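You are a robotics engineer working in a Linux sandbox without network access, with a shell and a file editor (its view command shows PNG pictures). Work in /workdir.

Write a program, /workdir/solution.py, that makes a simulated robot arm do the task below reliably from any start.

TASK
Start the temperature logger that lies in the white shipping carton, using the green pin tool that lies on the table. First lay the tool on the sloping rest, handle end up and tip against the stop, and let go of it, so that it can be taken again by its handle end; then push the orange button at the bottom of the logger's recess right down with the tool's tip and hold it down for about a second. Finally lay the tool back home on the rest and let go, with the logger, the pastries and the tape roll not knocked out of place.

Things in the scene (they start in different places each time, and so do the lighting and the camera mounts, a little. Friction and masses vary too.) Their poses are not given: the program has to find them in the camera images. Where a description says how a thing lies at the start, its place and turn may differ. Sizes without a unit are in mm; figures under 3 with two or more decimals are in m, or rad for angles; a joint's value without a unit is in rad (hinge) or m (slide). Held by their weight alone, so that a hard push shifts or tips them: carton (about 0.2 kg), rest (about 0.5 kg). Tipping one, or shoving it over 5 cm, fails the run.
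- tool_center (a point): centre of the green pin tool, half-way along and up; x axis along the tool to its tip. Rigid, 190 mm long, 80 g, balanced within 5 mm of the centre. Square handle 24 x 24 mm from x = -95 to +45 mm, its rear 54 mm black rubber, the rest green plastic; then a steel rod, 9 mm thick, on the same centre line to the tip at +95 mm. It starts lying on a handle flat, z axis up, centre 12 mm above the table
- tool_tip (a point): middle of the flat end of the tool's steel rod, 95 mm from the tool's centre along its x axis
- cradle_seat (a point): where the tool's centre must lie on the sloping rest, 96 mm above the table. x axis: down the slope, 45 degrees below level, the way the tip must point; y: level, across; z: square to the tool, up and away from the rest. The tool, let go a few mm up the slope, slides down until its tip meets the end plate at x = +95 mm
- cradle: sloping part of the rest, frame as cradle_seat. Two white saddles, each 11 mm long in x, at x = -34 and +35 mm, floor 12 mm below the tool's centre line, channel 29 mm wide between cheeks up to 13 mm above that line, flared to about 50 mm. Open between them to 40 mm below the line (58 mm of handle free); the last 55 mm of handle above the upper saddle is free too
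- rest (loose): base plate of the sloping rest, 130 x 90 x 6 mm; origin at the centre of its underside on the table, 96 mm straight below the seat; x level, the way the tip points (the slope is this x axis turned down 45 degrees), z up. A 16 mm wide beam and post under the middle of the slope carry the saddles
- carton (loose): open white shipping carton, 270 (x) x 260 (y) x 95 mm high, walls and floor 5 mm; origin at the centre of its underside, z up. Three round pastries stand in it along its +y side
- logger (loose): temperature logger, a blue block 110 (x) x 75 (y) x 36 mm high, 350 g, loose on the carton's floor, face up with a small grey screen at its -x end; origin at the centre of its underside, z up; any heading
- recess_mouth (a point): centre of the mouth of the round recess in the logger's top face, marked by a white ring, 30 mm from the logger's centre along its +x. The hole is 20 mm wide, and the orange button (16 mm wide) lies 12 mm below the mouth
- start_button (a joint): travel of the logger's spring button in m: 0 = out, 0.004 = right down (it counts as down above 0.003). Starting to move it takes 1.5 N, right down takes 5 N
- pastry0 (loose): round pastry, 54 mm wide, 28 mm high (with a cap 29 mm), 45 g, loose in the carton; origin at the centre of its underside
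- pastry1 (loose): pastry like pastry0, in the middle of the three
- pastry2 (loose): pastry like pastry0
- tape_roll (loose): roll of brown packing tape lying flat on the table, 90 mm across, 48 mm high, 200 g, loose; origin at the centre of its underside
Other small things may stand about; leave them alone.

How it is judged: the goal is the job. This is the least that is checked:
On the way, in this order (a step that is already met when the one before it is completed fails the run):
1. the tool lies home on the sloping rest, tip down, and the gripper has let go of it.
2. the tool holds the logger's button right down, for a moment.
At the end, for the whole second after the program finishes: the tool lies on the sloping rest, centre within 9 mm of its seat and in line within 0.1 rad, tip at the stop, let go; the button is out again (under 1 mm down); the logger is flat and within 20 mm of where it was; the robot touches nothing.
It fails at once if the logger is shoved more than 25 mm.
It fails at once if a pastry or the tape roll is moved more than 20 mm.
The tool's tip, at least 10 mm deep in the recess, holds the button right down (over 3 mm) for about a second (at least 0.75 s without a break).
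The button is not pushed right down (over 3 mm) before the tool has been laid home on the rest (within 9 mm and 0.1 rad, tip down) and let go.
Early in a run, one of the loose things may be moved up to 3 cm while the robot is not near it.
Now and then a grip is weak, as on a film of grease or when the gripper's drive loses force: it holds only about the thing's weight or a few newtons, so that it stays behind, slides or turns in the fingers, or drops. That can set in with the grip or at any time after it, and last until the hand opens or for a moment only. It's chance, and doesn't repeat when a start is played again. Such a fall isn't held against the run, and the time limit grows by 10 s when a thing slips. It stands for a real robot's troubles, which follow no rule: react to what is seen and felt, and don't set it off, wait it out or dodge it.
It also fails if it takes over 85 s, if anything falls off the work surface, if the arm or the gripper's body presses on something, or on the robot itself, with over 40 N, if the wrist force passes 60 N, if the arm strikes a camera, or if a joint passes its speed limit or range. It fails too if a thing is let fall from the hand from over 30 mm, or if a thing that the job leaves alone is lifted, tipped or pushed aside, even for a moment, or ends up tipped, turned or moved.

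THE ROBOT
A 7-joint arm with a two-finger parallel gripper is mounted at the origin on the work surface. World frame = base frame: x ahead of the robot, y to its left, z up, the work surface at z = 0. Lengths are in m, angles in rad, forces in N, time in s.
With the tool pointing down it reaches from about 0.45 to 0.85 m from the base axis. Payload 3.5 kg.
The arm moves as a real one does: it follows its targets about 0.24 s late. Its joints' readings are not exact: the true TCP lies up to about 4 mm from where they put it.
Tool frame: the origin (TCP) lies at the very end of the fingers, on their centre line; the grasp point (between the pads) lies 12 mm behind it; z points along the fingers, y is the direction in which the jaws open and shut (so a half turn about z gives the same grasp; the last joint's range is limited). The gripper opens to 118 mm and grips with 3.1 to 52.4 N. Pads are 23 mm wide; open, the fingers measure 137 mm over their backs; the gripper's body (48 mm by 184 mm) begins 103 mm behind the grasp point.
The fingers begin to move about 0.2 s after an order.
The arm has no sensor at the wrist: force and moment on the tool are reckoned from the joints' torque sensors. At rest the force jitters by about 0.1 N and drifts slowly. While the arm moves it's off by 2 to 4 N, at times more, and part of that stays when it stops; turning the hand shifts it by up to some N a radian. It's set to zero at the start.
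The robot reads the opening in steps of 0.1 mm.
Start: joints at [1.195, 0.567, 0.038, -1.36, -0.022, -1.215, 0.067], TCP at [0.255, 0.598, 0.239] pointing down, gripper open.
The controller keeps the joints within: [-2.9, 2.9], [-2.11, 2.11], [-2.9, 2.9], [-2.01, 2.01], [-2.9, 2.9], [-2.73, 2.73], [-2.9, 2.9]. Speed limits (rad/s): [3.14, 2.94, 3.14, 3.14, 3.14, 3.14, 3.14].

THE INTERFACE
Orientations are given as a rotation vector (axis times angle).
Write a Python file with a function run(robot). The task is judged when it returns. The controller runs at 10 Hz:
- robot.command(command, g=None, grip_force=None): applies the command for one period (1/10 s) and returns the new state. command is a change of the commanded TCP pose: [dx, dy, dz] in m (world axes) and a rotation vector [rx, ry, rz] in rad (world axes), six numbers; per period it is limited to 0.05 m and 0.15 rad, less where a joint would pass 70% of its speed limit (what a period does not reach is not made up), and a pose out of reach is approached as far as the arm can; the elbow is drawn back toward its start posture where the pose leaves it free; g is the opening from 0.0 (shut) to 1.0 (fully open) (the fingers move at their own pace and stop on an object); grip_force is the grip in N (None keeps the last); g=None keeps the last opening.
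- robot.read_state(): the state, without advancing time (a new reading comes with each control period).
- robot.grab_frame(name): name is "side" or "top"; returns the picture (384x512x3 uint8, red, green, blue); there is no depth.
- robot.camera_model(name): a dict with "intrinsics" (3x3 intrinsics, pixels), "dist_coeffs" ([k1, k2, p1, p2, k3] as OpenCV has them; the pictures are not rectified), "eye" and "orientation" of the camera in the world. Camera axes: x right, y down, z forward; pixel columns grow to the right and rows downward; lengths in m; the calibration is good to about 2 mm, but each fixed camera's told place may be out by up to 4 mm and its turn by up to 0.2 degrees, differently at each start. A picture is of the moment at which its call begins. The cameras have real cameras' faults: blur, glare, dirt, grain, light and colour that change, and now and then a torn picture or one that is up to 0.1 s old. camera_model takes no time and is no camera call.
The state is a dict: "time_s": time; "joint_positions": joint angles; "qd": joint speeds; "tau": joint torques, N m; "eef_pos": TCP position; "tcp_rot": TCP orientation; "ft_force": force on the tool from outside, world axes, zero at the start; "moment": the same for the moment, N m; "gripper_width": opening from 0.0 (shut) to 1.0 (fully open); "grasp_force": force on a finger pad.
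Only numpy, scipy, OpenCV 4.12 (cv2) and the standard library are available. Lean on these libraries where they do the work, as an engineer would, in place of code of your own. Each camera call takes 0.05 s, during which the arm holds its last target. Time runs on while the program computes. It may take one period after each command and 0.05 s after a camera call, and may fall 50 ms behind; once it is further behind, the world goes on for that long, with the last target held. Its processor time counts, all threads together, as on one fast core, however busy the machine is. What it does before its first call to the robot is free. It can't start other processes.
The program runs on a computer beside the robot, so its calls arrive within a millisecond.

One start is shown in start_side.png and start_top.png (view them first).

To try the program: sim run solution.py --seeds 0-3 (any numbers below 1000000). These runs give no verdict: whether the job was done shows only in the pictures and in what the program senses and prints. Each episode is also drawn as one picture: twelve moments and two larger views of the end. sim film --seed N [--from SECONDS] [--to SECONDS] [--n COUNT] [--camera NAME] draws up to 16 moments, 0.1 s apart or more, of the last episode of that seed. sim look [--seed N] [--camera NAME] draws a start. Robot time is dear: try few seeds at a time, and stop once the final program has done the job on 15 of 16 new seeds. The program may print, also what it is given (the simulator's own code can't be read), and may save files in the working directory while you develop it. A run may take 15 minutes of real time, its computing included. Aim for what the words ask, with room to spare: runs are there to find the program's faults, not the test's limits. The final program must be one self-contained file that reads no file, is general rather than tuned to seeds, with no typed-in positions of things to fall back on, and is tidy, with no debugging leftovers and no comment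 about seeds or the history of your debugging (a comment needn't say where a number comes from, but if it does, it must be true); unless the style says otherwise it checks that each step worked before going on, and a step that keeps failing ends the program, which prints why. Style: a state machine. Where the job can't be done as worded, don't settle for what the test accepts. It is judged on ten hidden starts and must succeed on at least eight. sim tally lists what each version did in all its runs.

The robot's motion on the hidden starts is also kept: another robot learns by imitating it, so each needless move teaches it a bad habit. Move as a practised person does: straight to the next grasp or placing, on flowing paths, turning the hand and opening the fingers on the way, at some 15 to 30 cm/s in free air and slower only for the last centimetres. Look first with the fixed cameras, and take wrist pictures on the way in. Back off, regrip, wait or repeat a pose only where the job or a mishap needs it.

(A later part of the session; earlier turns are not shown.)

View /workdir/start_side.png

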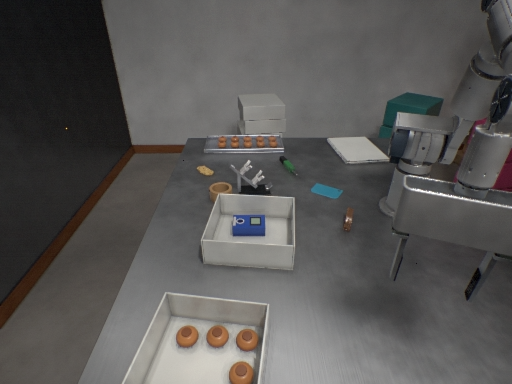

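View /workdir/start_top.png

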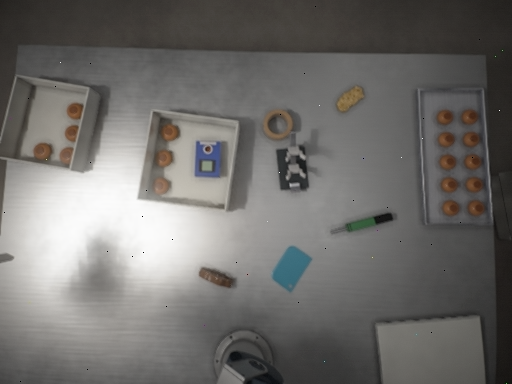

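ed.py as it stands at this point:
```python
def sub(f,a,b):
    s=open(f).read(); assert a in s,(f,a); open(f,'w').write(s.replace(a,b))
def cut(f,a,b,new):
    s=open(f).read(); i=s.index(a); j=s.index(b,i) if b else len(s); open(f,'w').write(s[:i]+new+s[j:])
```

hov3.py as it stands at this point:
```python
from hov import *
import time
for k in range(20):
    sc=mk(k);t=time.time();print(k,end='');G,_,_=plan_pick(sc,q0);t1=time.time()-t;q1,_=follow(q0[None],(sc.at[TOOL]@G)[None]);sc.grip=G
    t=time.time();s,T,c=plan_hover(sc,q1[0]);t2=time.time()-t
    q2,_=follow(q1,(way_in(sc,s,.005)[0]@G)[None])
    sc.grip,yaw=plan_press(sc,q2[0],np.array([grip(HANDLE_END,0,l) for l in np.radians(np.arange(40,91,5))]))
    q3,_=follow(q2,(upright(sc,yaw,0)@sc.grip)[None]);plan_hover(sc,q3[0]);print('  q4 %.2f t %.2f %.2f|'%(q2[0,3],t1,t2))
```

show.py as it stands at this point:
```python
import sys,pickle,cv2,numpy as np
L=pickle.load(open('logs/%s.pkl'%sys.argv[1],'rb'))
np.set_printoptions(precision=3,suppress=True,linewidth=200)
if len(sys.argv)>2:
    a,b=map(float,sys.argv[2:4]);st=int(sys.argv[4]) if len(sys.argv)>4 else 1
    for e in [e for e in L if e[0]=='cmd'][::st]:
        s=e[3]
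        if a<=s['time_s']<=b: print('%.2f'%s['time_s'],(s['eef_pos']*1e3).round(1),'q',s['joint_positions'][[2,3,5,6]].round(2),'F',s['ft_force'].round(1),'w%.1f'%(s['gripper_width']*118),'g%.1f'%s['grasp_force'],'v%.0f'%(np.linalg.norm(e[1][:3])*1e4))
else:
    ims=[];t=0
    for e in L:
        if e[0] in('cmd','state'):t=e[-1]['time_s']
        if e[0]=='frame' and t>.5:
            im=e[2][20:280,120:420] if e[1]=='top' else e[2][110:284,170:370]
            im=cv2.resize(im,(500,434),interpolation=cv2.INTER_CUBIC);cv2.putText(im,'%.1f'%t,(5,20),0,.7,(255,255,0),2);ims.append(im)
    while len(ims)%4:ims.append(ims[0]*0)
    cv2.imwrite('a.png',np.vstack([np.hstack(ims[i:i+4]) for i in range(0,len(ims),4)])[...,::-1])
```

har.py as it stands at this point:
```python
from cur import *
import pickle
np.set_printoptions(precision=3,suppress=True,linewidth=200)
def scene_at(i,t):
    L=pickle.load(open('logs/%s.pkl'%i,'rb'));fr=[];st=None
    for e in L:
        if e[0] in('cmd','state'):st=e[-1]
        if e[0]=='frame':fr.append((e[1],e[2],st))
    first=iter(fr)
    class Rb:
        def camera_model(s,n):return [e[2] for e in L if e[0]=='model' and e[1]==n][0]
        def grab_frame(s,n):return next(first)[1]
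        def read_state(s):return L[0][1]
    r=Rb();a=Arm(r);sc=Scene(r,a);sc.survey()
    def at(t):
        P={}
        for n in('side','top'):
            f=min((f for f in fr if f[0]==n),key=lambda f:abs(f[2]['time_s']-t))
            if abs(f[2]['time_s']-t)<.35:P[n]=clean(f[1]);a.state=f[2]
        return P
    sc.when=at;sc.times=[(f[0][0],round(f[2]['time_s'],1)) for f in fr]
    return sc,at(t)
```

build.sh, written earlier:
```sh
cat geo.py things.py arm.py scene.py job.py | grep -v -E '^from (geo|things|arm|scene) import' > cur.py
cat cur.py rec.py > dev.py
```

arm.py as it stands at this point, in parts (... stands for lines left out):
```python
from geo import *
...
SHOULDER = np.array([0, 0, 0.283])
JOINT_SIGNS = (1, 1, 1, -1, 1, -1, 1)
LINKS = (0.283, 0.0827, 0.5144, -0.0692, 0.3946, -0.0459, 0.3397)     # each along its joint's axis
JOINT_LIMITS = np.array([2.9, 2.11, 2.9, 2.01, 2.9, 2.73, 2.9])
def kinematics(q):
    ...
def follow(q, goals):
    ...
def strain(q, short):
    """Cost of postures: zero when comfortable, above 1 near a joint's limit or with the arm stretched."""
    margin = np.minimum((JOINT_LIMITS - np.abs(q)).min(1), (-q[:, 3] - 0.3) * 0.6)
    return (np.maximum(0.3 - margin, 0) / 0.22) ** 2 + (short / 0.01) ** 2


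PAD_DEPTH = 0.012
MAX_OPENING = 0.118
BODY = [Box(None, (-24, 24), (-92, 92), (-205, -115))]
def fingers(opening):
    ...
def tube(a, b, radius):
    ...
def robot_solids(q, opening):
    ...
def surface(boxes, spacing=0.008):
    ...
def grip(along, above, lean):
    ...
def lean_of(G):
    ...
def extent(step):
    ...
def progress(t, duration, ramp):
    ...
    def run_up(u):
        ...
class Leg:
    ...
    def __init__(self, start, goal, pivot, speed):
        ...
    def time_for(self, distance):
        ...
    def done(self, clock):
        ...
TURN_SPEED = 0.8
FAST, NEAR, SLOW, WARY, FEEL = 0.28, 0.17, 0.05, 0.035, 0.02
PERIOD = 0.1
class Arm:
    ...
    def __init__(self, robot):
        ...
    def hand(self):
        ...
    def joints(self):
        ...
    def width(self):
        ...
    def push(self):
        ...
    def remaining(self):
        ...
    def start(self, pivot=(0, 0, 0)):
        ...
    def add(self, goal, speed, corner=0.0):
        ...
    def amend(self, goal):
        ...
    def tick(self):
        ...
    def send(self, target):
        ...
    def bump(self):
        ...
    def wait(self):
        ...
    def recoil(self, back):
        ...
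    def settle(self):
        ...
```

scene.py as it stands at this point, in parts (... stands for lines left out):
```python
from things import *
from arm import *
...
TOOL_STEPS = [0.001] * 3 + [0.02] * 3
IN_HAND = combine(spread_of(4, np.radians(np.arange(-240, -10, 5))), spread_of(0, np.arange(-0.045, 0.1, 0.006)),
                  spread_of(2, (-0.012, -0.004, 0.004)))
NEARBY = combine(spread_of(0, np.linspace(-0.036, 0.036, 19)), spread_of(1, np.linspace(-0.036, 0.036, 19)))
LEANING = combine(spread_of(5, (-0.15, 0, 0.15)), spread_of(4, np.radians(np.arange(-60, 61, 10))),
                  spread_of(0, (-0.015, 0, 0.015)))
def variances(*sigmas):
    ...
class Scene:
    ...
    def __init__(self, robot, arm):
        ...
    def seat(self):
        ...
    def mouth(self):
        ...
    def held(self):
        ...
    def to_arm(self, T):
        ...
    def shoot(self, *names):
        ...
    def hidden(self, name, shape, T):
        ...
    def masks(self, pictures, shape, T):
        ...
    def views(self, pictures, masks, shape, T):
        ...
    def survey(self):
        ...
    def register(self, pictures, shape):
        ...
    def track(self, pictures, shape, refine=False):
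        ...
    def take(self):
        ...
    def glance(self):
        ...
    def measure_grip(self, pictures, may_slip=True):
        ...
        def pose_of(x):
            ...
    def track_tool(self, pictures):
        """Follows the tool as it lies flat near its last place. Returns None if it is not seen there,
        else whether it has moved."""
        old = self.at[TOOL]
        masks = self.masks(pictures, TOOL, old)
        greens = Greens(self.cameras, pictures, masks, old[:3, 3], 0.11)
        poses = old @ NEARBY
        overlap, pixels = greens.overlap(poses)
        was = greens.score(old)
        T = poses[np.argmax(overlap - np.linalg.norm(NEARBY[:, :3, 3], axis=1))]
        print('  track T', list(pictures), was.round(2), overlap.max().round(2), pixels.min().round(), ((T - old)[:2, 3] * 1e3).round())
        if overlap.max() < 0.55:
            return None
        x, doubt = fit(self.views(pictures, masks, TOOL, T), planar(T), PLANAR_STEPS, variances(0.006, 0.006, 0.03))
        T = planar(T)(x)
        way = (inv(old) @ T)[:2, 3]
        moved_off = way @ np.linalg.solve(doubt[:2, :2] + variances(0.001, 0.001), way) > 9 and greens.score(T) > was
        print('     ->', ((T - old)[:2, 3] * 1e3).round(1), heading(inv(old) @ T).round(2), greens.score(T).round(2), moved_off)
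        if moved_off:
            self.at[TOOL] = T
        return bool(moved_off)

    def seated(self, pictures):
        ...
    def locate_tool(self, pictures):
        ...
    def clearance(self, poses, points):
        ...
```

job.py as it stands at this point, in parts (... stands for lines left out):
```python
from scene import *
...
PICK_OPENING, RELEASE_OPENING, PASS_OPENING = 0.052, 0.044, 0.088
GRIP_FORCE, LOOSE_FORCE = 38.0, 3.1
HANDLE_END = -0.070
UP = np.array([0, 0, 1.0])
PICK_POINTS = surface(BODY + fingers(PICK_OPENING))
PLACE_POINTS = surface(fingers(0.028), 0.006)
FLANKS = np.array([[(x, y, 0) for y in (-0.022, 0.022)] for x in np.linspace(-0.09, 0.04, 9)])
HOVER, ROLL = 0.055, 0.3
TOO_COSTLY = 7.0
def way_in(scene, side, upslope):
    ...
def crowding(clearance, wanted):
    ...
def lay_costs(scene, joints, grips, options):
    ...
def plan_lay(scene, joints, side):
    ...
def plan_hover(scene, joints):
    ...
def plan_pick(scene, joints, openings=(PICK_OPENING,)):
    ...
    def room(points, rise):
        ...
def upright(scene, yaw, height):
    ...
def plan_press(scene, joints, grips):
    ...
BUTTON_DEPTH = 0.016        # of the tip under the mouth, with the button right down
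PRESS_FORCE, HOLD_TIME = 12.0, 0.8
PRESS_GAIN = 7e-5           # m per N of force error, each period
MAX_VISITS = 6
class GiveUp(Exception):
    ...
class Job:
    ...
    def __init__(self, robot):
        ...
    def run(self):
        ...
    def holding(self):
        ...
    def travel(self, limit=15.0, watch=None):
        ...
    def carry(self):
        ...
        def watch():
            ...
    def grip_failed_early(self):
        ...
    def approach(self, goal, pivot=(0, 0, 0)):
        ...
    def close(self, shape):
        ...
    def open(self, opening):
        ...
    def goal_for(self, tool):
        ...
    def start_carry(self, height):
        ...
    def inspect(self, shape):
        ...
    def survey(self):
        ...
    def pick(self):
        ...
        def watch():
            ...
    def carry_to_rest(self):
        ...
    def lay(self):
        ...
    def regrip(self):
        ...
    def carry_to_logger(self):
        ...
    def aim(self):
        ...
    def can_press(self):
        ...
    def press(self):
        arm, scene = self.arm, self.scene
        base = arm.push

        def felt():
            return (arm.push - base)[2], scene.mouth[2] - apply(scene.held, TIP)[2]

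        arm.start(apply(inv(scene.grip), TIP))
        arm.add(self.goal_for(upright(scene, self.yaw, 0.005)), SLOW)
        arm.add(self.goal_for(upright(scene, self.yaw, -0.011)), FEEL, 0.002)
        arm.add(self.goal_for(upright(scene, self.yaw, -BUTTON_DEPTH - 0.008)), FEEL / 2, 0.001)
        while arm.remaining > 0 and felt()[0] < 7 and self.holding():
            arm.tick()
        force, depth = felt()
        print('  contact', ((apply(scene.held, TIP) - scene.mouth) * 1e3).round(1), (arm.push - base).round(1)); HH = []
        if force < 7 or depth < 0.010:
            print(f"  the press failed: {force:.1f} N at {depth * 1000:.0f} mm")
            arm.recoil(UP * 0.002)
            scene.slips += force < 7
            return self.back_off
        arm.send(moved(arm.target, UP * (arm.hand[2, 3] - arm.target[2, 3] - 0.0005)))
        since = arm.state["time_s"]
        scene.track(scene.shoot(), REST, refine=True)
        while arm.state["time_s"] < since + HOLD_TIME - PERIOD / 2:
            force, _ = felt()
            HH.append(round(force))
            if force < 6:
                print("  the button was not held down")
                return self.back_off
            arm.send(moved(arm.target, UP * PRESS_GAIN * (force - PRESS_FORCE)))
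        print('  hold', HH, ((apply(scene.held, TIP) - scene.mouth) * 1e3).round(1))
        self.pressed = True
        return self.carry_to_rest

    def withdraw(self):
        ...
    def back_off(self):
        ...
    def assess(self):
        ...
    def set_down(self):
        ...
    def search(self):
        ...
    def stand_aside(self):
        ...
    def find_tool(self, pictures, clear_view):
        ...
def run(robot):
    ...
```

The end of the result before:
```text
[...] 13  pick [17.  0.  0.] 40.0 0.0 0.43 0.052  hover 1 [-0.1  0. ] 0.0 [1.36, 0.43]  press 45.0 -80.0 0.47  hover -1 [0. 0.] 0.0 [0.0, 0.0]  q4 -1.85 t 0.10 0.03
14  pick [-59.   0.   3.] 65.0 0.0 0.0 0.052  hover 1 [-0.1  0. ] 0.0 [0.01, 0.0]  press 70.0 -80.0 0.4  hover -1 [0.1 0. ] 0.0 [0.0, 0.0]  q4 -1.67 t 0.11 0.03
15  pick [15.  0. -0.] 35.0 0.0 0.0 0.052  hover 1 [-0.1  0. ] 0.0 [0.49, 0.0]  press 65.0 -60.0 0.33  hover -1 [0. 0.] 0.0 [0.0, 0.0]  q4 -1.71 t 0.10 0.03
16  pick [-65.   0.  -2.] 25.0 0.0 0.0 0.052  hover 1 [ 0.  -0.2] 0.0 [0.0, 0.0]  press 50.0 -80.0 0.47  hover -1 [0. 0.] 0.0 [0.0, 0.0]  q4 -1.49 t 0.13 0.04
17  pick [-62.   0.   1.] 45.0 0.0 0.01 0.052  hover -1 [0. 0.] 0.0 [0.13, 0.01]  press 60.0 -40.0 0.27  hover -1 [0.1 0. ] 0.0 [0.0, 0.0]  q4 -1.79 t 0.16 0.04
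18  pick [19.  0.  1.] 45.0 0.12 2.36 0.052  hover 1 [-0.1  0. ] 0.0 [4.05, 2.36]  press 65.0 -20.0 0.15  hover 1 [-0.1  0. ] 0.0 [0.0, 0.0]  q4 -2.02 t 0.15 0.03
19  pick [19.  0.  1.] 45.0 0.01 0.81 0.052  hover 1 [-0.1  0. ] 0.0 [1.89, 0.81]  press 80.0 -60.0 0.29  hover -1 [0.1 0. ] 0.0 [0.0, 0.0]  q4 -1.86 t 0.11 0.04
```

```bash
cd /workdir && export OPENBLAS_NUM_THREADS=1 && python - <<'E'
from ed import *
sub('arm.py','return (np.maximum(0.3 - margin, 0) / 0.22) ** 2 + (short / 0.01) ** 2','return (np.maximum(0.3 - margin, 0) / 0.22) ** 2 + (np.maximum(0.04 - margin, 0) / 0.03) ** 2 + (short / 0.01) ** 2')
E
sh build.sh; python hov3.py | tr -d '\n' | tr '|' '\n' | grep -E '^(18|1|10) '; sim run dev.py --seeds 3,18,10 | grep -v -E 'shifts|glance|drawn'
```

```text
1  pick [-62.   0.   0.] 40.0 0.26 1.03 0.052  hover 1 [-0.3 -0.2] 0.0 [26.15, 1.03]  press 90.0 20.0 0.36  hover 1 [0. 0.] 0.0 [0.0, 0.0]  q4 -1.93 t 0.12 0.04
10  pick [17.  0.  0.] 40.0 0.0 0.99 0.052  hover 1 [0. 0.] 0.0 [47.75, 0.99]  press 70.0 -60.0 0.34  hover -1 [0. 0.] 0.0 [0.0, 0.0]  q4 -1.93 t 0.11 0.03
18  pick [22.  0.  2.] 50.0 0.49 2.54 0.052  hover 1 [-0.1  0. ] 0.0 [13.31, 2.15]  press 65.0 -20.0 0.15  hover 1 [-0.1  0. ] 0.0 [0.0, 0.0]  q4 -1.97 t 0.13 0.03
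seed 3: ran (27.52 s, 1.57 s of it while the program computed)
  peaks (forces smoothed over 0.04 s; joint_speed as a share of its limit): {'wrist_N': 23.31, 'joint_speed': 0.42}
  printed:
    id 44492 []
      0.0 s  survey
      0.2 s  pick
      pick [17.  0.  0.] 40.0 0.39 0.32 0.052
      track T ['top'] 0.86 0.95 515.0 [-1. -4.]
         -> [ 0.2 -2. ] 0.04 0.95 False
      track T ['side'] 0.52 0.86 65.0 [-20.  -0.]
         -> [-20.2  -1.1] -0.01 0.86 True
      track T ['top'] 0.0 0.0 0.0 [0. 0.]
      track R ['side'] 0.94 0.94 [0.  0.1] -0.002 False
      held [-0.3 -1.8 -0.   0.7 -0.   0.   0.   2.9 -0.3] [-0.3 -1.8 -0.   0.7 -0.   0.   0.   2.9 -0.3] [2.3 1.9 3.7] [(0.71, 0.3)] surp 0.3 dice 0.88 0.88
      6.2 s  carry_to_rest
      hover 1 [-0.15  0.  ] 0.0 [0.77, 0.33]
      held [  0.9  -0.5  -1.3  -1.1  -0.    3.6   0.3 -19.4   1.5] [ 0.4 -0.7 -0.8 -1.  -0.   2.4  0.4 -5.7  1.4] [0.8 0.6 1.4] [(0.79, 0.77), (0.66, 0.48)] surp 3.6 dice 0.82 0.85
      9.2 s  lay
      seated [  0.7   0.7   1.9  -0.3 -10.6   2.8] [(0.67, 0.43)] 0.89
     11.6 s  regrip
      press 70.0 -60.0 0.31
      track L ['side', 'top'] 0.83 0.83 [-0.1 -0. ] 0.007 False
     13.4 s  carry_to_logger
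     16.7 s  aim
      held [-0.5 -0.5  0.4 -3.  -0.  -1.1  0.7 -5.  -0.3] [-0.5 -0.8  0.6 -2.6 -0.1 -0.9  0.5 -2.7 -0.6] [0.4 1.  1.1] [(0.83, 0.62), (0.57, 0.29)] surp 1.2 dice 0.86 0.86
     16.8 s  press
      contact [  0.9  -0.5 -12.9] [-1.   0.9 12.6]
      track R ['top'] 0.93 0.92 [-0.2 -0.7] 0.008 False
      hold [20, 20, 21, 22, 23, 24, 20] [  1.   -0.7 -13. ]
     20.1 s  carry_to_rest
      hover -1 [0.15 0.  ] 0.0 [0.0, 0.0]
      held [ -0.6  -1.2   1.4   1.2  -0.    1.1  -0.3 -34.3   0.4] [-1.  -0.9  1.7  0.9 -0.1  0.3  0.2 -8.9 -0.5] [0.8 0.5 0.9] [(0.8, 0.66), (0.78, 0.47)] surp 5.0 dice 0.86 0.88
     23.2 s  lay
     25.1 s  withdraw
      seated [ -1.9  -0.8   1.4  -0.2 -15.1   8. ] [(0.74, 0.59), (0.9, 0.46)] 0.87
seed 18: ran (28.67 s, 1.97 s of it while the program computed)
  peaks (forces smoothed over 0.04 s; joint_speed as a share of its limit): {'wrist_N': 24.86, 'joint_speed': 0.47}
  printed:
    id 5731 []
      0.0 s  survey
      0.2 s  pick
      pick [22.  0.  2.] 50.0 0.49 2.56 0.052
      track R ['top'] 0.38 0.91 [15.8 -1.1] -0.001 True
      track T ['top'] 0.88 0.91 545.0 [ 1. -6.]
         -> [ 0.2 -0.1] -0.0 0.88 False
      track T ['side'] 0.75 0.87 41.0 [ 4. -8.]
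         -> [ 0.8 -7. ] 0.01 0.83 True
      track T ['top'] 0.0 0.73 6.0 [ 8. 19.]
         -> [ 2.2 12.8] -0.02 0.68 True
      track R ['side'] 0.88 0.88 [0.4 0.4] 0.008 False
      held [-0.7  1.1  0.3 -2.8  0.   0.  -0.  -1.1 -0. ] [-0.7  1.1  0.3 -2.8  0.   0.  -0.  -1.1 -0. ] [1.9 3.1 3.8] [(0.88, 0.44)] surp 0.3 dice 0.76 0.85
      6.6 s  carry_to_rest
      hover 1 [-0.15  0.  ] 0.0 [10.19, 2.36]
      held [ -1.5  -0.8  -2.   -4.4  -0.1   3.2   0.3 -64.3   0.5] [ -1.8  -0.7  -1.4  -4.2  -0.    1.8   0.5 -27.1   2. ] [0.8 0.6 1.6] [(0.69, 0.74), (0.6, 0.43)] surp 17.4 dice 0.85 0.87
      9.7 s  lay
      seated [ 0.6  1.6 -0.2 -0.7 21.9 -4.9] [(0.8, 0.47), (0.69, 0.24)] 0.85
     12.1 s  regrip
      press 65.0 -20.0 0.15
      track L ['side', 'top'] 0.89 0.89 [ 0.1 -0.1] 0.001 False
     13.7 s  carry_to_logger
     17.2 s  aim
      held [ 0.2  0.7 -0.3 -0.6 -0.1 -2.  -0.4 10.8 -0.8] [ 0.5  0.4  0.1 -0.2 -0.1 -1.5 -0.5  5.7 -1.4] [0.6 1.2 1.2] [(0.74, 0.63), (0.71, 0.26)] surp 2.6 dice 0.86 0.84
     17.3 s  press
      contact [  1.   -0.  -14.7] [-1.9 -1.2  8.2]
      track R ['side', 'top'] 0.91 0.93 [1.6 1.7] -0.011 False
      hold [12, 12, 12, 10, 10, 9] [  0.2  -0.4 -14.6]
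     20.7 s  carry_to_rest
      hover 1 [-0.15  0.  ] 0.0 [0.0, 0.0]
      held [ -1.    0.6   0.8  -1.8  -0.1   0.8   0.4 -12.8  -0.1] [-1.   0.4  1.7 -0.9 -0.1  0.2  0.2 -5.4 -0. ] [0.7 0.6 1.1] [(0.79, 0.71), (0.83, 0.43)] surp 2.6 dice 0.92 0.93
     24.1 s  lay
     26.4 s  withdraw
      seated [ -2.    0.3   0.6  -0.9  -7.9 -13.9] [(0.72, 0.61), (0.82, 0.52)] 0.86
seed 10: ran (27.43 s, 1.73 s of it while the program computed)
  peaks (forces smoothed over 0.04 s; joint_speed as a share of its limit): {'wrist_N': 27.16, 'joint_speed': 0.45}
  printed:
    id 71273 []
      0.0 s  survey
      0.2 s  pick
      pick [17.  0.  0.] 40.0 0.0 0.98 0.052
      track T ['top'] 0.9 0.9 438.0 [0. 0.]
         -> [-0.3  0.3] 0.0 0.9 False
      track R ['side'] 0.57 0.86 [-14.6   9.5] -0.006 True
      track T ['side'] 0.87 0.9 178.0 [-1. -4.]
         -> [0.2 0.6] -0.0 0.87 False
      track T ['top'] 0.0 0.0 0.0 [0. 0.]
      track R ['side'] 0.86 0.86 [-0.2 -0.3] -0.011 False
      held [-0.4 -0.2 -0.2 -0.1 -0.  -0.   0.   0.  -0.1] [-0.4 -0.2 -0.2 -0.1 -0.  -0.   0.   0.  -0.1] [2.6 2.3 3.8] [(0.84, 0.54)] surp 0.0 dice 0.89 0.9
      6.1 s  carry_to_rest
      hover 1 [0. 0.] 0.0 [72.87, 1.48]
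      held [  4.    0.4   1.2   3.1   0.    6.1   0.9 -17.9   0.3] [ 3.7  0.2 -0.1  2.4  0.   4.9  1.2 -1.7  0.9] [0.9 0.6 1.4] [(0.82, 0.64), (0.76, 0.41)] surp 12.1 dice 0.75 0.84
      9.2 s  lay
      seated [-0.1 -0.3  0.1 -1.2 16.5  4.7] [(0.7, 0.36), (0.77, 0.57)] 0.76
     11.5 s  regrip
      press 70.0 -60.0 0.33
      track L ['side', 'top'] 0.9 0.9 [-0.1 -0. ] 0.001 False
     13.4 s  carry_to_logger
     16.7 s  aim
      held [-0.5 -2.2 -0.1 -7.7  0.  -5.6 -0.2 59.9  0.2] [ 0.4 -3.4  1.1 -5.8 -0.2 -3.9 -0.7 21.1 -1.8] [0.6 1.1 1.2] [(0.68, 0.57), (0.67, 0.37)] surp 29.0 dice 0.8 0.86
     16.8 s  press
      contact [  0.6   0.3 -10.9] [-3.1  1.7 10.2]
      track R ['side', 'top'] 0.91 0.91 [0.6 0.7] 0.008 False
      hold [15, 16, 16, 17, 18] [  1.8  -0.  -11.2]
     19.9 s  carry_to_rest
      hover -1 [0. 0.] 0.0 [0.0, 0.0]
      held [-1.4  0.1  1.1  2.6 -0.1 -0.5  0.4 10.6 -1.6] [-1.6 -0.   0.8  1.8 -0.1 -0.1  0.8  6.3 -1.6] [0.7 0.5 1. ] [(0.85, 0.59), (0.9, 0.51)] surp 3.0 dice 0.79 0.82
     23.1 s  lay
     25.1 s  withdraw
      seated [-1.4 -0.9  0.7  0.4 -5.3 -4.9] [(0.71, 0.38), (0.87, 0.78)] 0.85
3 run
```

```bash
cd /workdir && export OPENBLAS_NUM_THREADS=1 && python replay.py 71273 a.png >/dev/null; python show.py 71273 12.6 13.8;  python show.py 71273 18.4 20.2
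```

View /workdir/a.png

```text
12.63 [ 481.8 -145.5  123.1] q [-0.12 -1.62 -1.18 -0.47] F [-0.1  1.2 -0.2] w88.0 g0.0 v29
12.73 [ 485.5 -143.5  126.9] q [-0.13 -1.58 -1.23 -0.42] F [-0.6  1.6  0.1] w88.0 g0.0 v7
12.83 [ 487.6 -142.2  129.6] q [-0.13 -1.56 -1.27 -0.39] F [-1.   1.3  0.2] w88.0 g0.0 v0
12.93 [ 487.4 -143.1  132.1] q [-0.13 -1.55 -1.29 -0.37] F [ 0.6  2.  -0.2] w88.0 g0.0 v0
13.13 [ 486.4 -145.9  135.3] q [-0.13 -1.54 -1.3  -0.36] F [-0.1  3.2  0.2] w73.6 g0.0 v0
13.23 [ 486.  -146.6  135.9] q [-0.13 -1.54 -1.31 -0.35] F [0.  2.1 1.1] w51.6 g0.0 v0
13.33 [ 485.7 -147.2  136.2] q [-0.13 -1.54 -1.31 -0.35] F [-0.3  2.3 -0.9] w28.4 g0.0 v0
13.43 [ 485.7 -147.   136.3] q [-0.13 -1.54 -1.31 -0.35] F [-0.9  1.5 -1.2] w23.8 g38.0 v0
13.53 [ 485.8 -146.4  136.2] q [-0.12 -1.54 -1.31 -0.35] F [0.4 1.5 5.9] w23.8 g38.0 v50
13.63 [ 485.7 -145.7  135.8] q [-0.12 -1.54 -1.31 -0.35] F [0.9 1.2 0.7] w23.9 g15.3 v152
13.73 [ 484.5 -145.4  140.9] q [-0.12 -1.53 -1.33 -0.35] F [-0.1  1.4 -2.2] w23.9 g14.7 v248
18.45 [559.7 203.6 185.9] q [-0.22 -1.68 -0.88  1.49] F [2.8 1.3 0.5] w23.7 g38.0 v20
18.55 [559.5 203.7 183.8] q [-0.22 -1.69 -0.87  1.49] F [ 2.5 -0.4 -1.3] w23.7 g38.0 v20
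18.65 [559.4 203.8 181.8] q [-0.22 -1.69 -0.87  1.49] F [1.7 0.7 0. ] w23.7 g38.0 v13
18.75 [559.8 203.6 180.4] q [-0.22 -1.69 -0.87  1.49] F [1.5 0.6 2.2] w23.7 g38.0 v7
18.85 [559.9 203.5 179.2] q [-0.22 -1.69 -0.86  1.49] F [0.9 0.9 4.1] w23.7 g38.0 v9
18.95 [560.  203.4 178.2] q [-0.22 -1.69 -0.86  1.5 ] F [0.1 1.3 4.4] w23.7 g38.0 v10
19.05 [560.3 203.3 177.5] q [-0.22 -1.7  -0.86  1.5 ] F [ 0.   1.3 10.9] w23.7 g38.0 v10
19.15 [560.7 203.1 177.3] q [-0.22 -1.7  -0.86  1.5 ] F [-0.6  1.6 14. ] w23.7 g38.0 v30
19.50 [561.  203.1 177.2] q [-0.22 -1.7  -0.86  1.5 ] F [-1.3  1.6 16.7] w23.7 g38.0 v2
19.60 [561.  203.1 177.2] q [-0.22 -1.7  -0.86  1.5 ] F [-1.4  1.7 17. ] w23.7 g38.0 v3
19.70 [561.1 203.1 177.2] q [-0.22 -1.7  -0.86  1.5 ] F [-1.6  1.6 17.7] w23.7 g38.0 v3
19.80 [561.2 203.1 177.2] q [-0.22 -1.7  -0.86  1.5 ] F [-2.4  1.5 18.5] w23.7 g38.1 v3
19.90 [561.3 203.1 177.1] q [-0.21 -1.7  -0.86  1.5 ] F [-2.7  1.4 19.4] w23.7 g38.1 v4
20.00 [561.4 203.2 177.1] q [-0.21 -1.7  -0.86  1.5 ] F [-3.   1.3 20.5] w23.7 g38.1 v43
20.10 [560.8 203.  177.3] q [-0.21 -1.7  -0.86  1.5 ] F [ 0.2  3.1 12.7] w23.7 g38.0 v134
20.20 [558.7 202.5 180. ] q [-0.21 -1.69 -0.87  1.5 ] F [4.4 1.5 1.4] w23.7 g38.0 v230
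```

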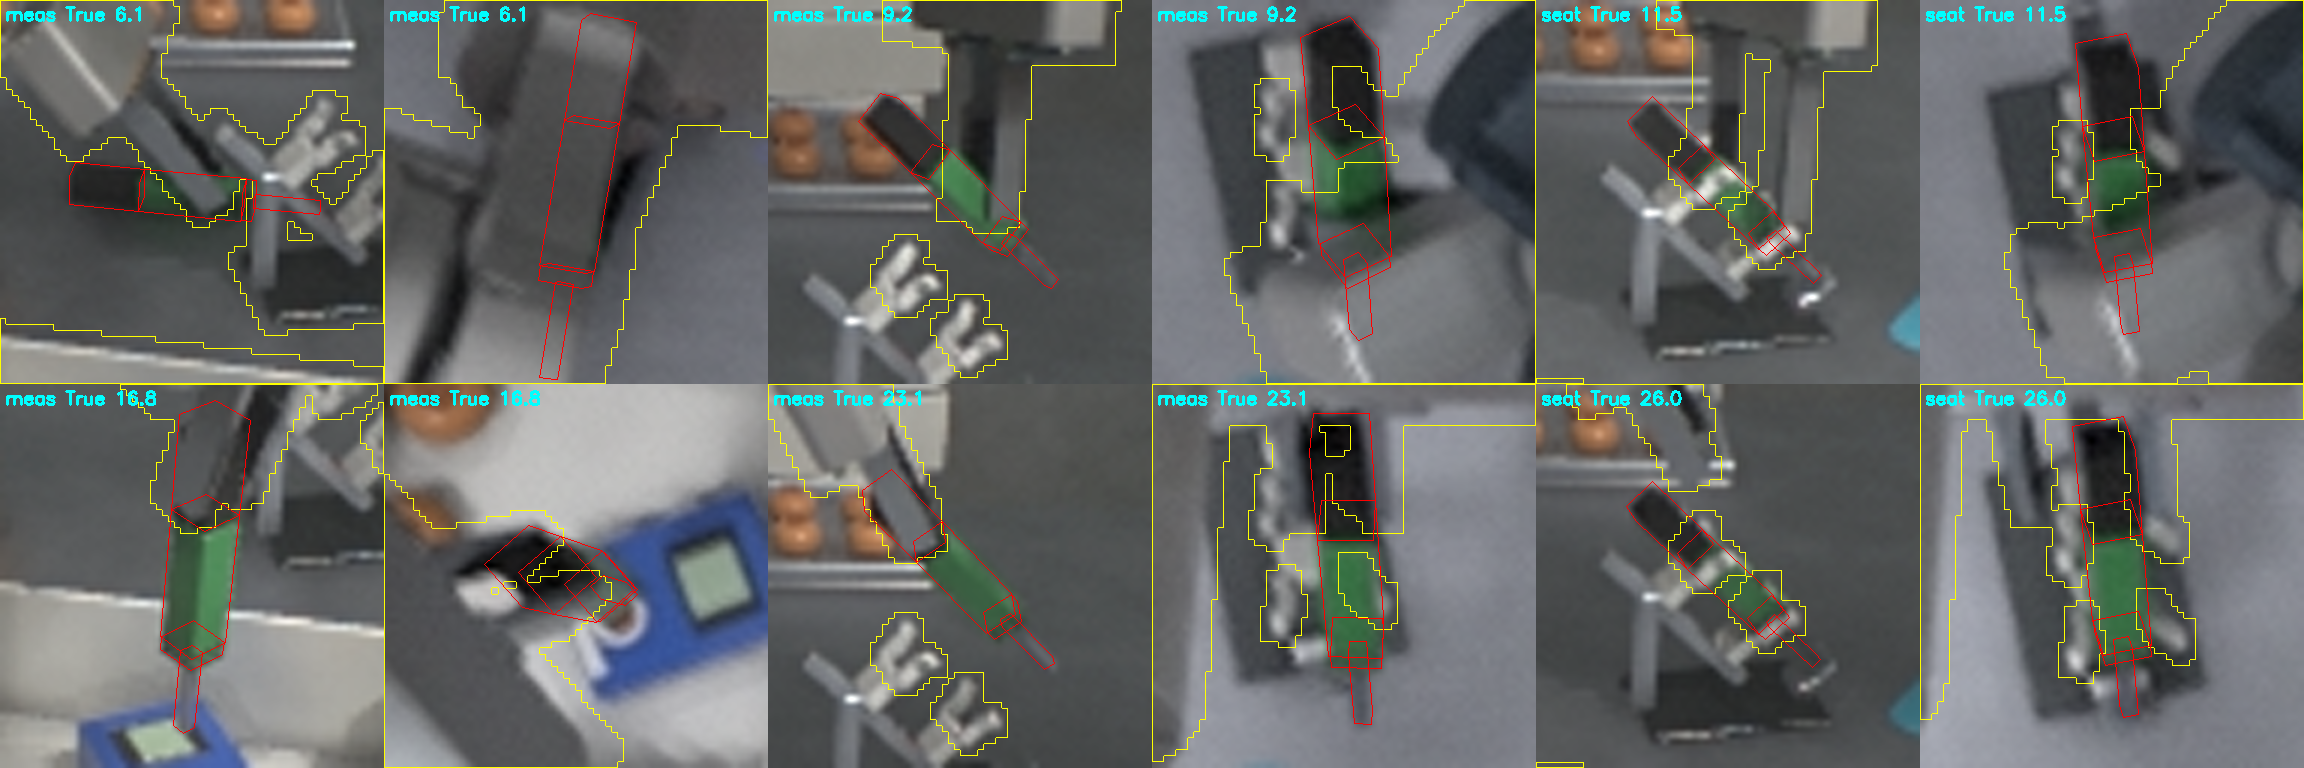

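```bash
cd /workdir && export OPENBLAS_NUM_THREADS=1 && python - <<'E'
from ed import *
cut('scene.py','        T = poses[np.argmax(overlap - np.linalg','        x, doubt = fit(self.views(pictures, masks, TOOL, T), planar','''        best = np.argmax(overlap - np.linalg.norm(NEARBY[:, :3, 3], axis=1))
        T = poses[best]
        print('  track T', list(pictures), was.round(2), overlap[best].round(2), pixels[best].round(), ((T - old)[:2, 3] * 1e3).round())
        if overlap[best] < 0.55 or pixels[best] < 60:
            return None
''')
sub('scene.py','''        way = (inv(old) @ T)[:2, 3]
        moved_off = way @ np.linalg.solve(doubt[:2, :2] + variances(0.001, 0.001), way) > 9 and greens.score(T) > was
''','''        way = (T - old)[:2, 3]
        doubt = old[:2, :2] @ doubt[:2, :2] @ old[:2, :2].T + variances(0.001, 0.001 if "top" in pictures else 0.0025)
        moved_off = way @ np.linalg.solve(doubt, way) > 9 and greens.score(T) > was
''')
sub('job.py','depth < 0.010','depth < BUTTON_DEPTH / 2')
E
sh build.sh; for i in 5731 44492 15106 21565; do python replay.py $i 2>&1| grep -A1 'track T' | grep -E 'track T|->'; echo; done
cat > faults.txt <<'E'
{4254:[(2,0.0,'weak',99)], 84764:[(2,1.6,'grease',99)], 24692:[(1,2.0,'drop',1)]}
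E
sim run dev.py --seeds 5,6,8 | grep -v -E 'shifts|drawn'
```

```text
  track T ['top'] 0.88 0.91 546.0 [ 1. -6.]
     -> [ 0.2 -0.1] -0.0 0.88 False
  track T ['side'] 0.75 0.87 60.0 [ 4. -8.]

  track T ['top'] 0.86 0.95 516.0 [-1. -4.]
     -> [ 0.2 -2. ] 0.04 0.95 False
  track T ['side'] 0.52 0.86 98.0 [-20.  -0.]
     -> [-20.2  -1.1] -0.01 0.86 True
  track T ['top'] 0.0 0.0 0.0 [0. 0.]

  track T ['top'] 0.89 0.89 460.0 [ 1. -4.]
     -> [0.6 0.1] -0.01 0.89 False
  track T ['side'] 0.36 0.94 130.0 [-12. -30.]
     -> [ -9.8 -23.5] -0.02 0.88 True
  track T ['top'] 0.85 0.9 469.0 [4. 1.]
     -> [1.9 5.1] 0.0 0.9 True

  track T ['top'] 0.9 0.9 492.0 [0. 0.]
     -> [0. 0.] 0.0 0.9 False
  track T ['side'] 0.73 0.89 219.0 [-6. 11.]
     -> [-7.1 16.2] -0.01 0.85 True
  track T ['top'] 0.91 0.91 476.0 [0. 0.]
     -> [-2.3 -0.9] -0.0 0.92 False
  track T ['side', 'top'] 0.0 0.0 252.0 [0. 0.]

seed 5: ran (30.03 s, 2.43 s of it while the program computed)
  peaks (forces smoothed over 0.04 s; joint_speed as a share of its limit): {'wrist_N': 15.86, 'joint_speed': 0.48}
  printed:
    id 4254 [(2, 0.0, 'weak', 99)]
      0.0 s  survey
      0.2 s  pick
      pick [-62.   0.   1.] 45.0 0.28 0.2 0.052
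      track T ['top'] 0.29 0.92 496.0 [ 21. -14.]
         -> [ 18.8 -13.7] -0.0 0.89 True
      track T ['side'] 0.85 0.88 215.0 [-1.  8.]
         -> [1.3 6.5] -0.01 0.88 False
      track R ['side'] 0.94 0.95 [-0.   0.3] 0.005 False
      held [-0.7  0.6 -1.6  0.  -0.1 -0.2  0.1 -4.5  1.1] [-0.7  0.6 -1.6  0.  -0.1 -0.2  0.1 -4.5  1.1] [1.  0.4 3.6] [(0.68, 0.74), (0.7, 0.77)] surp 0.9 dice 0.86 0.86
      7.1 s  carry_to_rest
      hover -1 [0. 0.] 0.0 [0.25, 0.25]
      held [-2.2 -3.7  1.6 -4.5 -0.   0.4  0.3 17.1  1. ] [-1.9 -3.6  3.2 -2.8 -0.  -0.4  0.1  7.3  0.8] [0.7 0.6 1.3] [(0.81, 0.69), (0.71, 0.37)] surp 12.6 dice 0.84 0.87
     10.3 s  lay
      seated [-0.4 -1.  -0.1 -0.6 12.8  5. ] [(0.9, 0.34), (0.84, 0.46)] 0.9
     12.4 s  regrip
      press 75.0 -40.0 0.23
      track L ['side', 'top'] 0.92 0.92 [ 0. -0.] -0.001 False
     14.2 s  carry_to_logger
     14.3 s  assess
      the grip is weak: putting the tool back
     14.6 s  search
      seated [ 1.4 -0.2 -0.1 -1.2  5.4  1.3] [(0.93, 0.32)] 0.86
     15.1 s  regrip
      press 75.0 -40.0 0.23
      track L ['side', 'top'] 0.92 0.92 [ 0. -0.] -0.0 False
     15.9 s  carry_to_logger
     19.0 s  aim
      held [ 0.3  1.5 -0.3 -0.7 -0.  -1.   0.3 32.   0.5] [ 0.5  1.4  0.2 -0.2 -0.  -0.6  0.7 18.9 -0.7] [0.5 1.  1. ] [(0.88, 0.65), (0.53, 0.35)] surp 7.0 dice 0.84 0.83
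     19.1 s  press
      contact [  0.6  -0.2 -14.9] [ 2.2 -0.4  8.3]
      track R ['top'] 0.87 0.93 [1.3 1.7] 0.011 False
      hold [12, 12, 12, 11, 10, 10, 9] [  0.7  -0.5 -15. ]
     22.4 s  carry_to_rest
      hover 1 [-0.15  0.  ] 0.0 [0.0, 0.0]
      held [-0.1 -0.2  0.5 -1.1 -0.   0.1 -0.8 -6.6 -0.1] [-0.1 -0.3  0.6 -0.8 -0.  -0.  -0.7 -3.  -0.2] [0.6 0.6 0.9] [(0.72, 0.7), (0.75, 0.47)] surp 1.1 dice 0.87 0.87
     25.6 s  lay
     27.6 s  withdraw
      seated [ -1.    0.5   1.   -0.7 -11.1  14.4] [(0.86, 0.6), (0.8, 0.53)] 0.86
seed 6: ran (29.1 s, 1.65 s of it while the program computed)
  peaks (forces smoothed over 0.04 s; joint_speed as a share of its limit): {'wrist_N': 19.09, 'joint_speed': 0.42}
  printed:
    id 84764 [(2, 1.6, 'grease', 99)]
      0.0 s  survey
      0.2 s  pick
      pick [-61.   0.   2.] 50.0 0.0 0.0 0.052
      track T ['top'] 0.87 0.87 463.0 [0. 0.]
         -> [-0.2  0.1] -0.0 0.87 False
      track T ['side'] 0.85 0.88 134.0 [-3. -8.]
         -> [ -0.7 -10.2] 0.02 0.87 True
      track T ['top'] 0.79 0.91 484.0 [-12.   3.]
         -> [-16.6   0.9] -0.01 0.91 True
      track R ['side'] 0.9 0.9 [0.2 0.7] -0.004 False
      held [-0.6 -1.3 -0.4 -0.2 -0.1  0.2  0.   3.8 -0.6] [-0.6 -1.3 -0.4 -0.2 -0.1  0.2  0.   3.8 -0.6] [1.  0.4 3.5] [(0.67, 0.38), (0.85, 0.82)] surp 0.4 dice 0.9 0.9
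      5.7 s  carry_to_rest
      hover -1 [0. 0.] 0.0 [0.07, 0.0]
      held [-0.5 -1.1  0.1 -3.8  0.   2.9 -0.1 25.1 -0.9] [-0.6 -0.9  1.5 -2.  -0.1  1.7  0.  14.5 -1.9] [0.6 0.6 1.2] [(0.56, 0.67), (0.88, 0.46)] surp 10.2 dice 0.82 0.87
      8.7 s  lay
      seated [-2.5 -2.3  1.8 -1.3  9.1 -6.6] [(0.54, 0.25), (0.91, 0.53)] 0.9
     10.8 s  regrip
      press 70.0 -60.0 0.31
      track L ['side', 'top'] 0.87 0.87 [0.2 0.1] -0.006 False
     12.4 s  carry_to_logger
     15.7 s  aim
      held [-0.8 -0.7  0.1 -1.2  0.  -3.6  0.2 62.6 -0.1] [-0.  -1.   0.3 -0.7 -0.1 -1.6  0.1 20.3 -1.2] [0.6 1.1 1.4] [(0.78, 0.65), (0.74, 0.42)] surp 17.9 dice 0.83 0.78
     15.8 s  press
      contact [0.7 0.4 0.9] [ 0.1 -1.3  7.5]
      the press failed: 7.5 N at -1 mm
     17.3 s  back_off
     17.7 s  assess
      held [-0.1 -0.1 -0.2 -2.9  0.1 -1.7 -0.  38.7  1. ] [ 0.  -0.2 -0.1 -1.7 -0.1 -0.6 -0.  14.7 -0.8] [0.5 0.9 1.1] [(0.79, 0.65), (0.73, 0.38)] surp 10.9 dice 0.79 0.76
     18.2 s  aim
      held [-0.1 -0.2 -0.  -1.3 -0.  -0.9  0.4 24.3  0.1] [ 0.  -0.2 -0.  -0.8 -0.  -0.2  0.4  9.8 -0.3] [0.4 0.8 0.9] [(0.81, 0.64), (0.74, 0.39)] surp 3.9 dice 0.79 0.77
     18.4 s  press
      contact [  0.9  -0.3 -14.4] [-0.3 -1.1  7.3]
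      track R ['side', 'top'] 0.88 0.88 [0.3 0.6] -0.009 False
      hold [8, 9, 9, 9, 9, 9] [  0.6   0.4 -15.6]
     21.9 s  carry_to_rest
      hover -1 [0.   0.15] 0.0 [0.0, 0.0]
      held [ 0.3  0.2 -0.6 -4.1 -0.1 -1.5 -0.1 24.5  0.8] [ 1.5 -0.3 -1.  -1.8 -0.  -0.6  0.1  6.5  0.7] [0.7 0.7 1. ] [(0.54, 0.63), (0.91, 0.54)] surp 9.7 dice 0.82 0.81
     24.8 s  lay
     26.8 s  withdraw
      seated [-2.8 -0.5  2.3 -1.4 15.  -3.2] [(0.73, 0.48), (0.9, 0.72)] 0.9
seed 8: ran (39.48 s, 1.93 s of it while the program computed)
  peaks (forces smoothed over 0.04 s; joint_speed as a share of its limit): {'wrist_N': 29.67, 'joint_speed': 0.41}
  printed:
    id 24692 [(1, 2.0, 'drop', 1)]
      0.0 s  survey
      0.2 s  pick
      pick [15.  0. -0.] 35.0 0.0 0.0 0.052
      track T ['top'] 0.3 0.94 491.0 [18.  2.]
         -> [16.7  4.6] -0.0 0.93 True
      track R ['side'] 0.73 0.73 [0.2 0.1] -0.009 False
      track T ['side'] 0.83 0.88 178.0 [ 4. -7.]
         -> [ 2.2 -2.9] -0.0 0.86 False
      track R ['side', 'top'] 0.84 0.84 [-0.1 -0. ] -0.0 False
      held [-2.8 -0.1 -0.4 -2.6 -0.  -0.  -0.2 -1.1 -0.1] [-2.8 -0.1 -0.4 -2.6 -0.  -0.  -0.2 -1.1 -0.1] [1.2 2.7 3.8] [(0.86, 0.44)] surp 0.6 dice 0.82 0.84
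      5.7 s  carry_to_rest
      hover 1 [-0.15  0.  ] 0.0 [0.1, 0.1]
      glance [0.27 0.17 0.09] [204. 196. 185.]
      glance [0. 0. 0.] [106.  90.  83.]
      7.8 s  assess
      held [ -0.4  -0.9   0.1  75.    0.  -49.3  -0.  634.3   0.2] [  6.1  16.3 -21.1  37.8  -0.4  -7.7  -4.   91.2 -10.4] [1.4 1.7 2.4] [(0.17, 0.85), (0.04, 0.49)] surp 1783.7 dice 0.0 0.17
      8.6 s  search
      seated [ -2.5  -1.5  -1.8   0.9 -16.4   7.9] [(0.4, 0.62), (-0.24, 0.77)] 0.0
      track T ['side', 'top'] 0.0 0.08 487.0 [ 50. -11.]
      9.3 s  stand_aside
      track R ['side', 'top'] 0.82 0.82 [-0. -0.] 0.001 False
      seated [ -1.1  -1.4  -1.7   0.5 -23.9   7.5] [(0.41, 0.61), (-0.18, 0.91)] 0.0
      located [ 588. -219.   11.] [122.  -1.] [(0.74, 0.93), (0.89, 1.0)] 0.91
     11.7 s  pick
      pick [15.  0. -0.] 35.0 0.0 0.0 0.052
      track R ['side', 'top'] 0.84 0.84 [-0. -0.] 0.001 False
      held [-0.2 -1.5 -0.6  1.1  0.   0.2 -0.3 -1.6 -0.2] [-0.2 -1.5 -0.6  1.1  0.   0.2 -0.3 -1.6 -0.2] [0.9 1.6 3.8] [(0.88, 0.4), (0.55, 0.22)] surp 0.6 dice 0.89 0.88
     17.2 s  carry_to_rest
      hover -1 [0.15 0.  ] 0.0 [0.0, 0.0]
      held [-0.7 -1.   1.1 -1.7 -0.  -1.3 -1.   0.6 -0.5] [-0.6 -0.8  1.8 -0.9 -0.  -1.8 -1.  -0.7 -0.5] [0.8 0.8 1. ] [(0.79, 0.45), (0.63, 0.5)] surp 1.6 dice 0.95 0.9
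      track R ['side'] 0.67 0.67 [0.2 0.1] -0.007 False
     20.5 s  lay
      seated [-1.7 -2.3  0.3  1.4 13.6  1.4] [(0.82, 0.35), (0.86, 0.52)] 0.85
     22.8 s  regrip
      press 65.0 -80.0 0.42
      track L ['side'] 0.7 0.69 [-0.2 -0.1] 0.008 False
     24.7 s  carry_to_logger
     28.4 s  aim
      held [ 6.1  0.2 -0.   1.7 -0.1  1.8 -0.1 16.7 -0.5] [ 6.1  1.3 -0.   1.5 -0.1  1.1  0.1  6.4 -0.8] [0.3 1.3 1. ] [(0.74, 0.79), (0.72, 0.52)] surp 10.3 dice 0.65 0.63
     28.5 s  press
      contact [  0.4  -0.3 -16.2] [0.8 1.2 7.1]
      track R ['side', 'top'] 0.8 0.81 [1.1 1.9] -0.017 False
      hold [12, 13, 14, 15, 14, 15] [  1.6  -1.  -16.6]
     31.8 s  carry_to_rest
      hover -1 [0.15 0.  ] 0.0 [0.0, 0.0]
      held [ -1.4  -2.    0.8  -0.9  -0.1   2.3   0.1 -18.9  -0.2] [-1.9 -1.4  2.1 -0.5 -0.1  0.9 -0.2 -5.8 -0.5] [0.7 0.6 1.1] [(0.65, 0.69), (0.86, 0.51)] surp 4.2 dice 0.94 0.98
      track R ['side'] 0.68 0.68 [-0.1 -0.2] 0.002 False
     35.2 s  lay
     37.2 s  withdraw
      seated [ 0.3 -1.6  0.9  0.2 -4.2  2.7] [(0.71, 0.6), (0.88, 0.48)] 0.89
3 run
```

```bash
cd /workdir && export OPENBLAS_NUM_THREADS=1 && cat > z3.py <<'E'
from har import *
import sys
ims=[]
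for i in sys.argv[1:]:
  sc,_=scene_at(i,0);T=sc.at[TOOL]
  for n,t in [sc.times[3]]+[x for x in sc.times if .5<x[1]<7][:4]:
    n={'s':'side','t':'top'}[n];p=sc.when(t)[n];cam=sc.cameras[n];sc.masks({},TOOL,T)
    o=(cam.project(T[:3,3])-40).astype(int);z=5
    c=cv2.resize(p[o[1]:o[1]+80,o[0]:o[0]+80],None,fx=z,fy=z,interpolation=cv2.INTER_CUBIC);c=(255*(c/255)**.7).astype('uint8')
    for b in TOOL.boxes: cv2.polylines(c,[cv2.convexHull(np.int32((cam.project(apply(T,b.corners))-o+.5)*z-.5))],True,(255,0,0),1)
    cv2.putText(c,'%.1f d%.2f'%(t,np.linalg.norm(sc.arm.hand[:3,3]-T[:3,3])),(5,20),0,.7,(0,255,255),2);ims.append(c)
cv2.imwrite('a.png',np.vstack([np.hstack(ims[i:i+5]) for i in range(0,len(ims),5)])[...,::-1])
E
python z3.py 84764 4254 44492 >/dev/null
```

View /workdir/a.png

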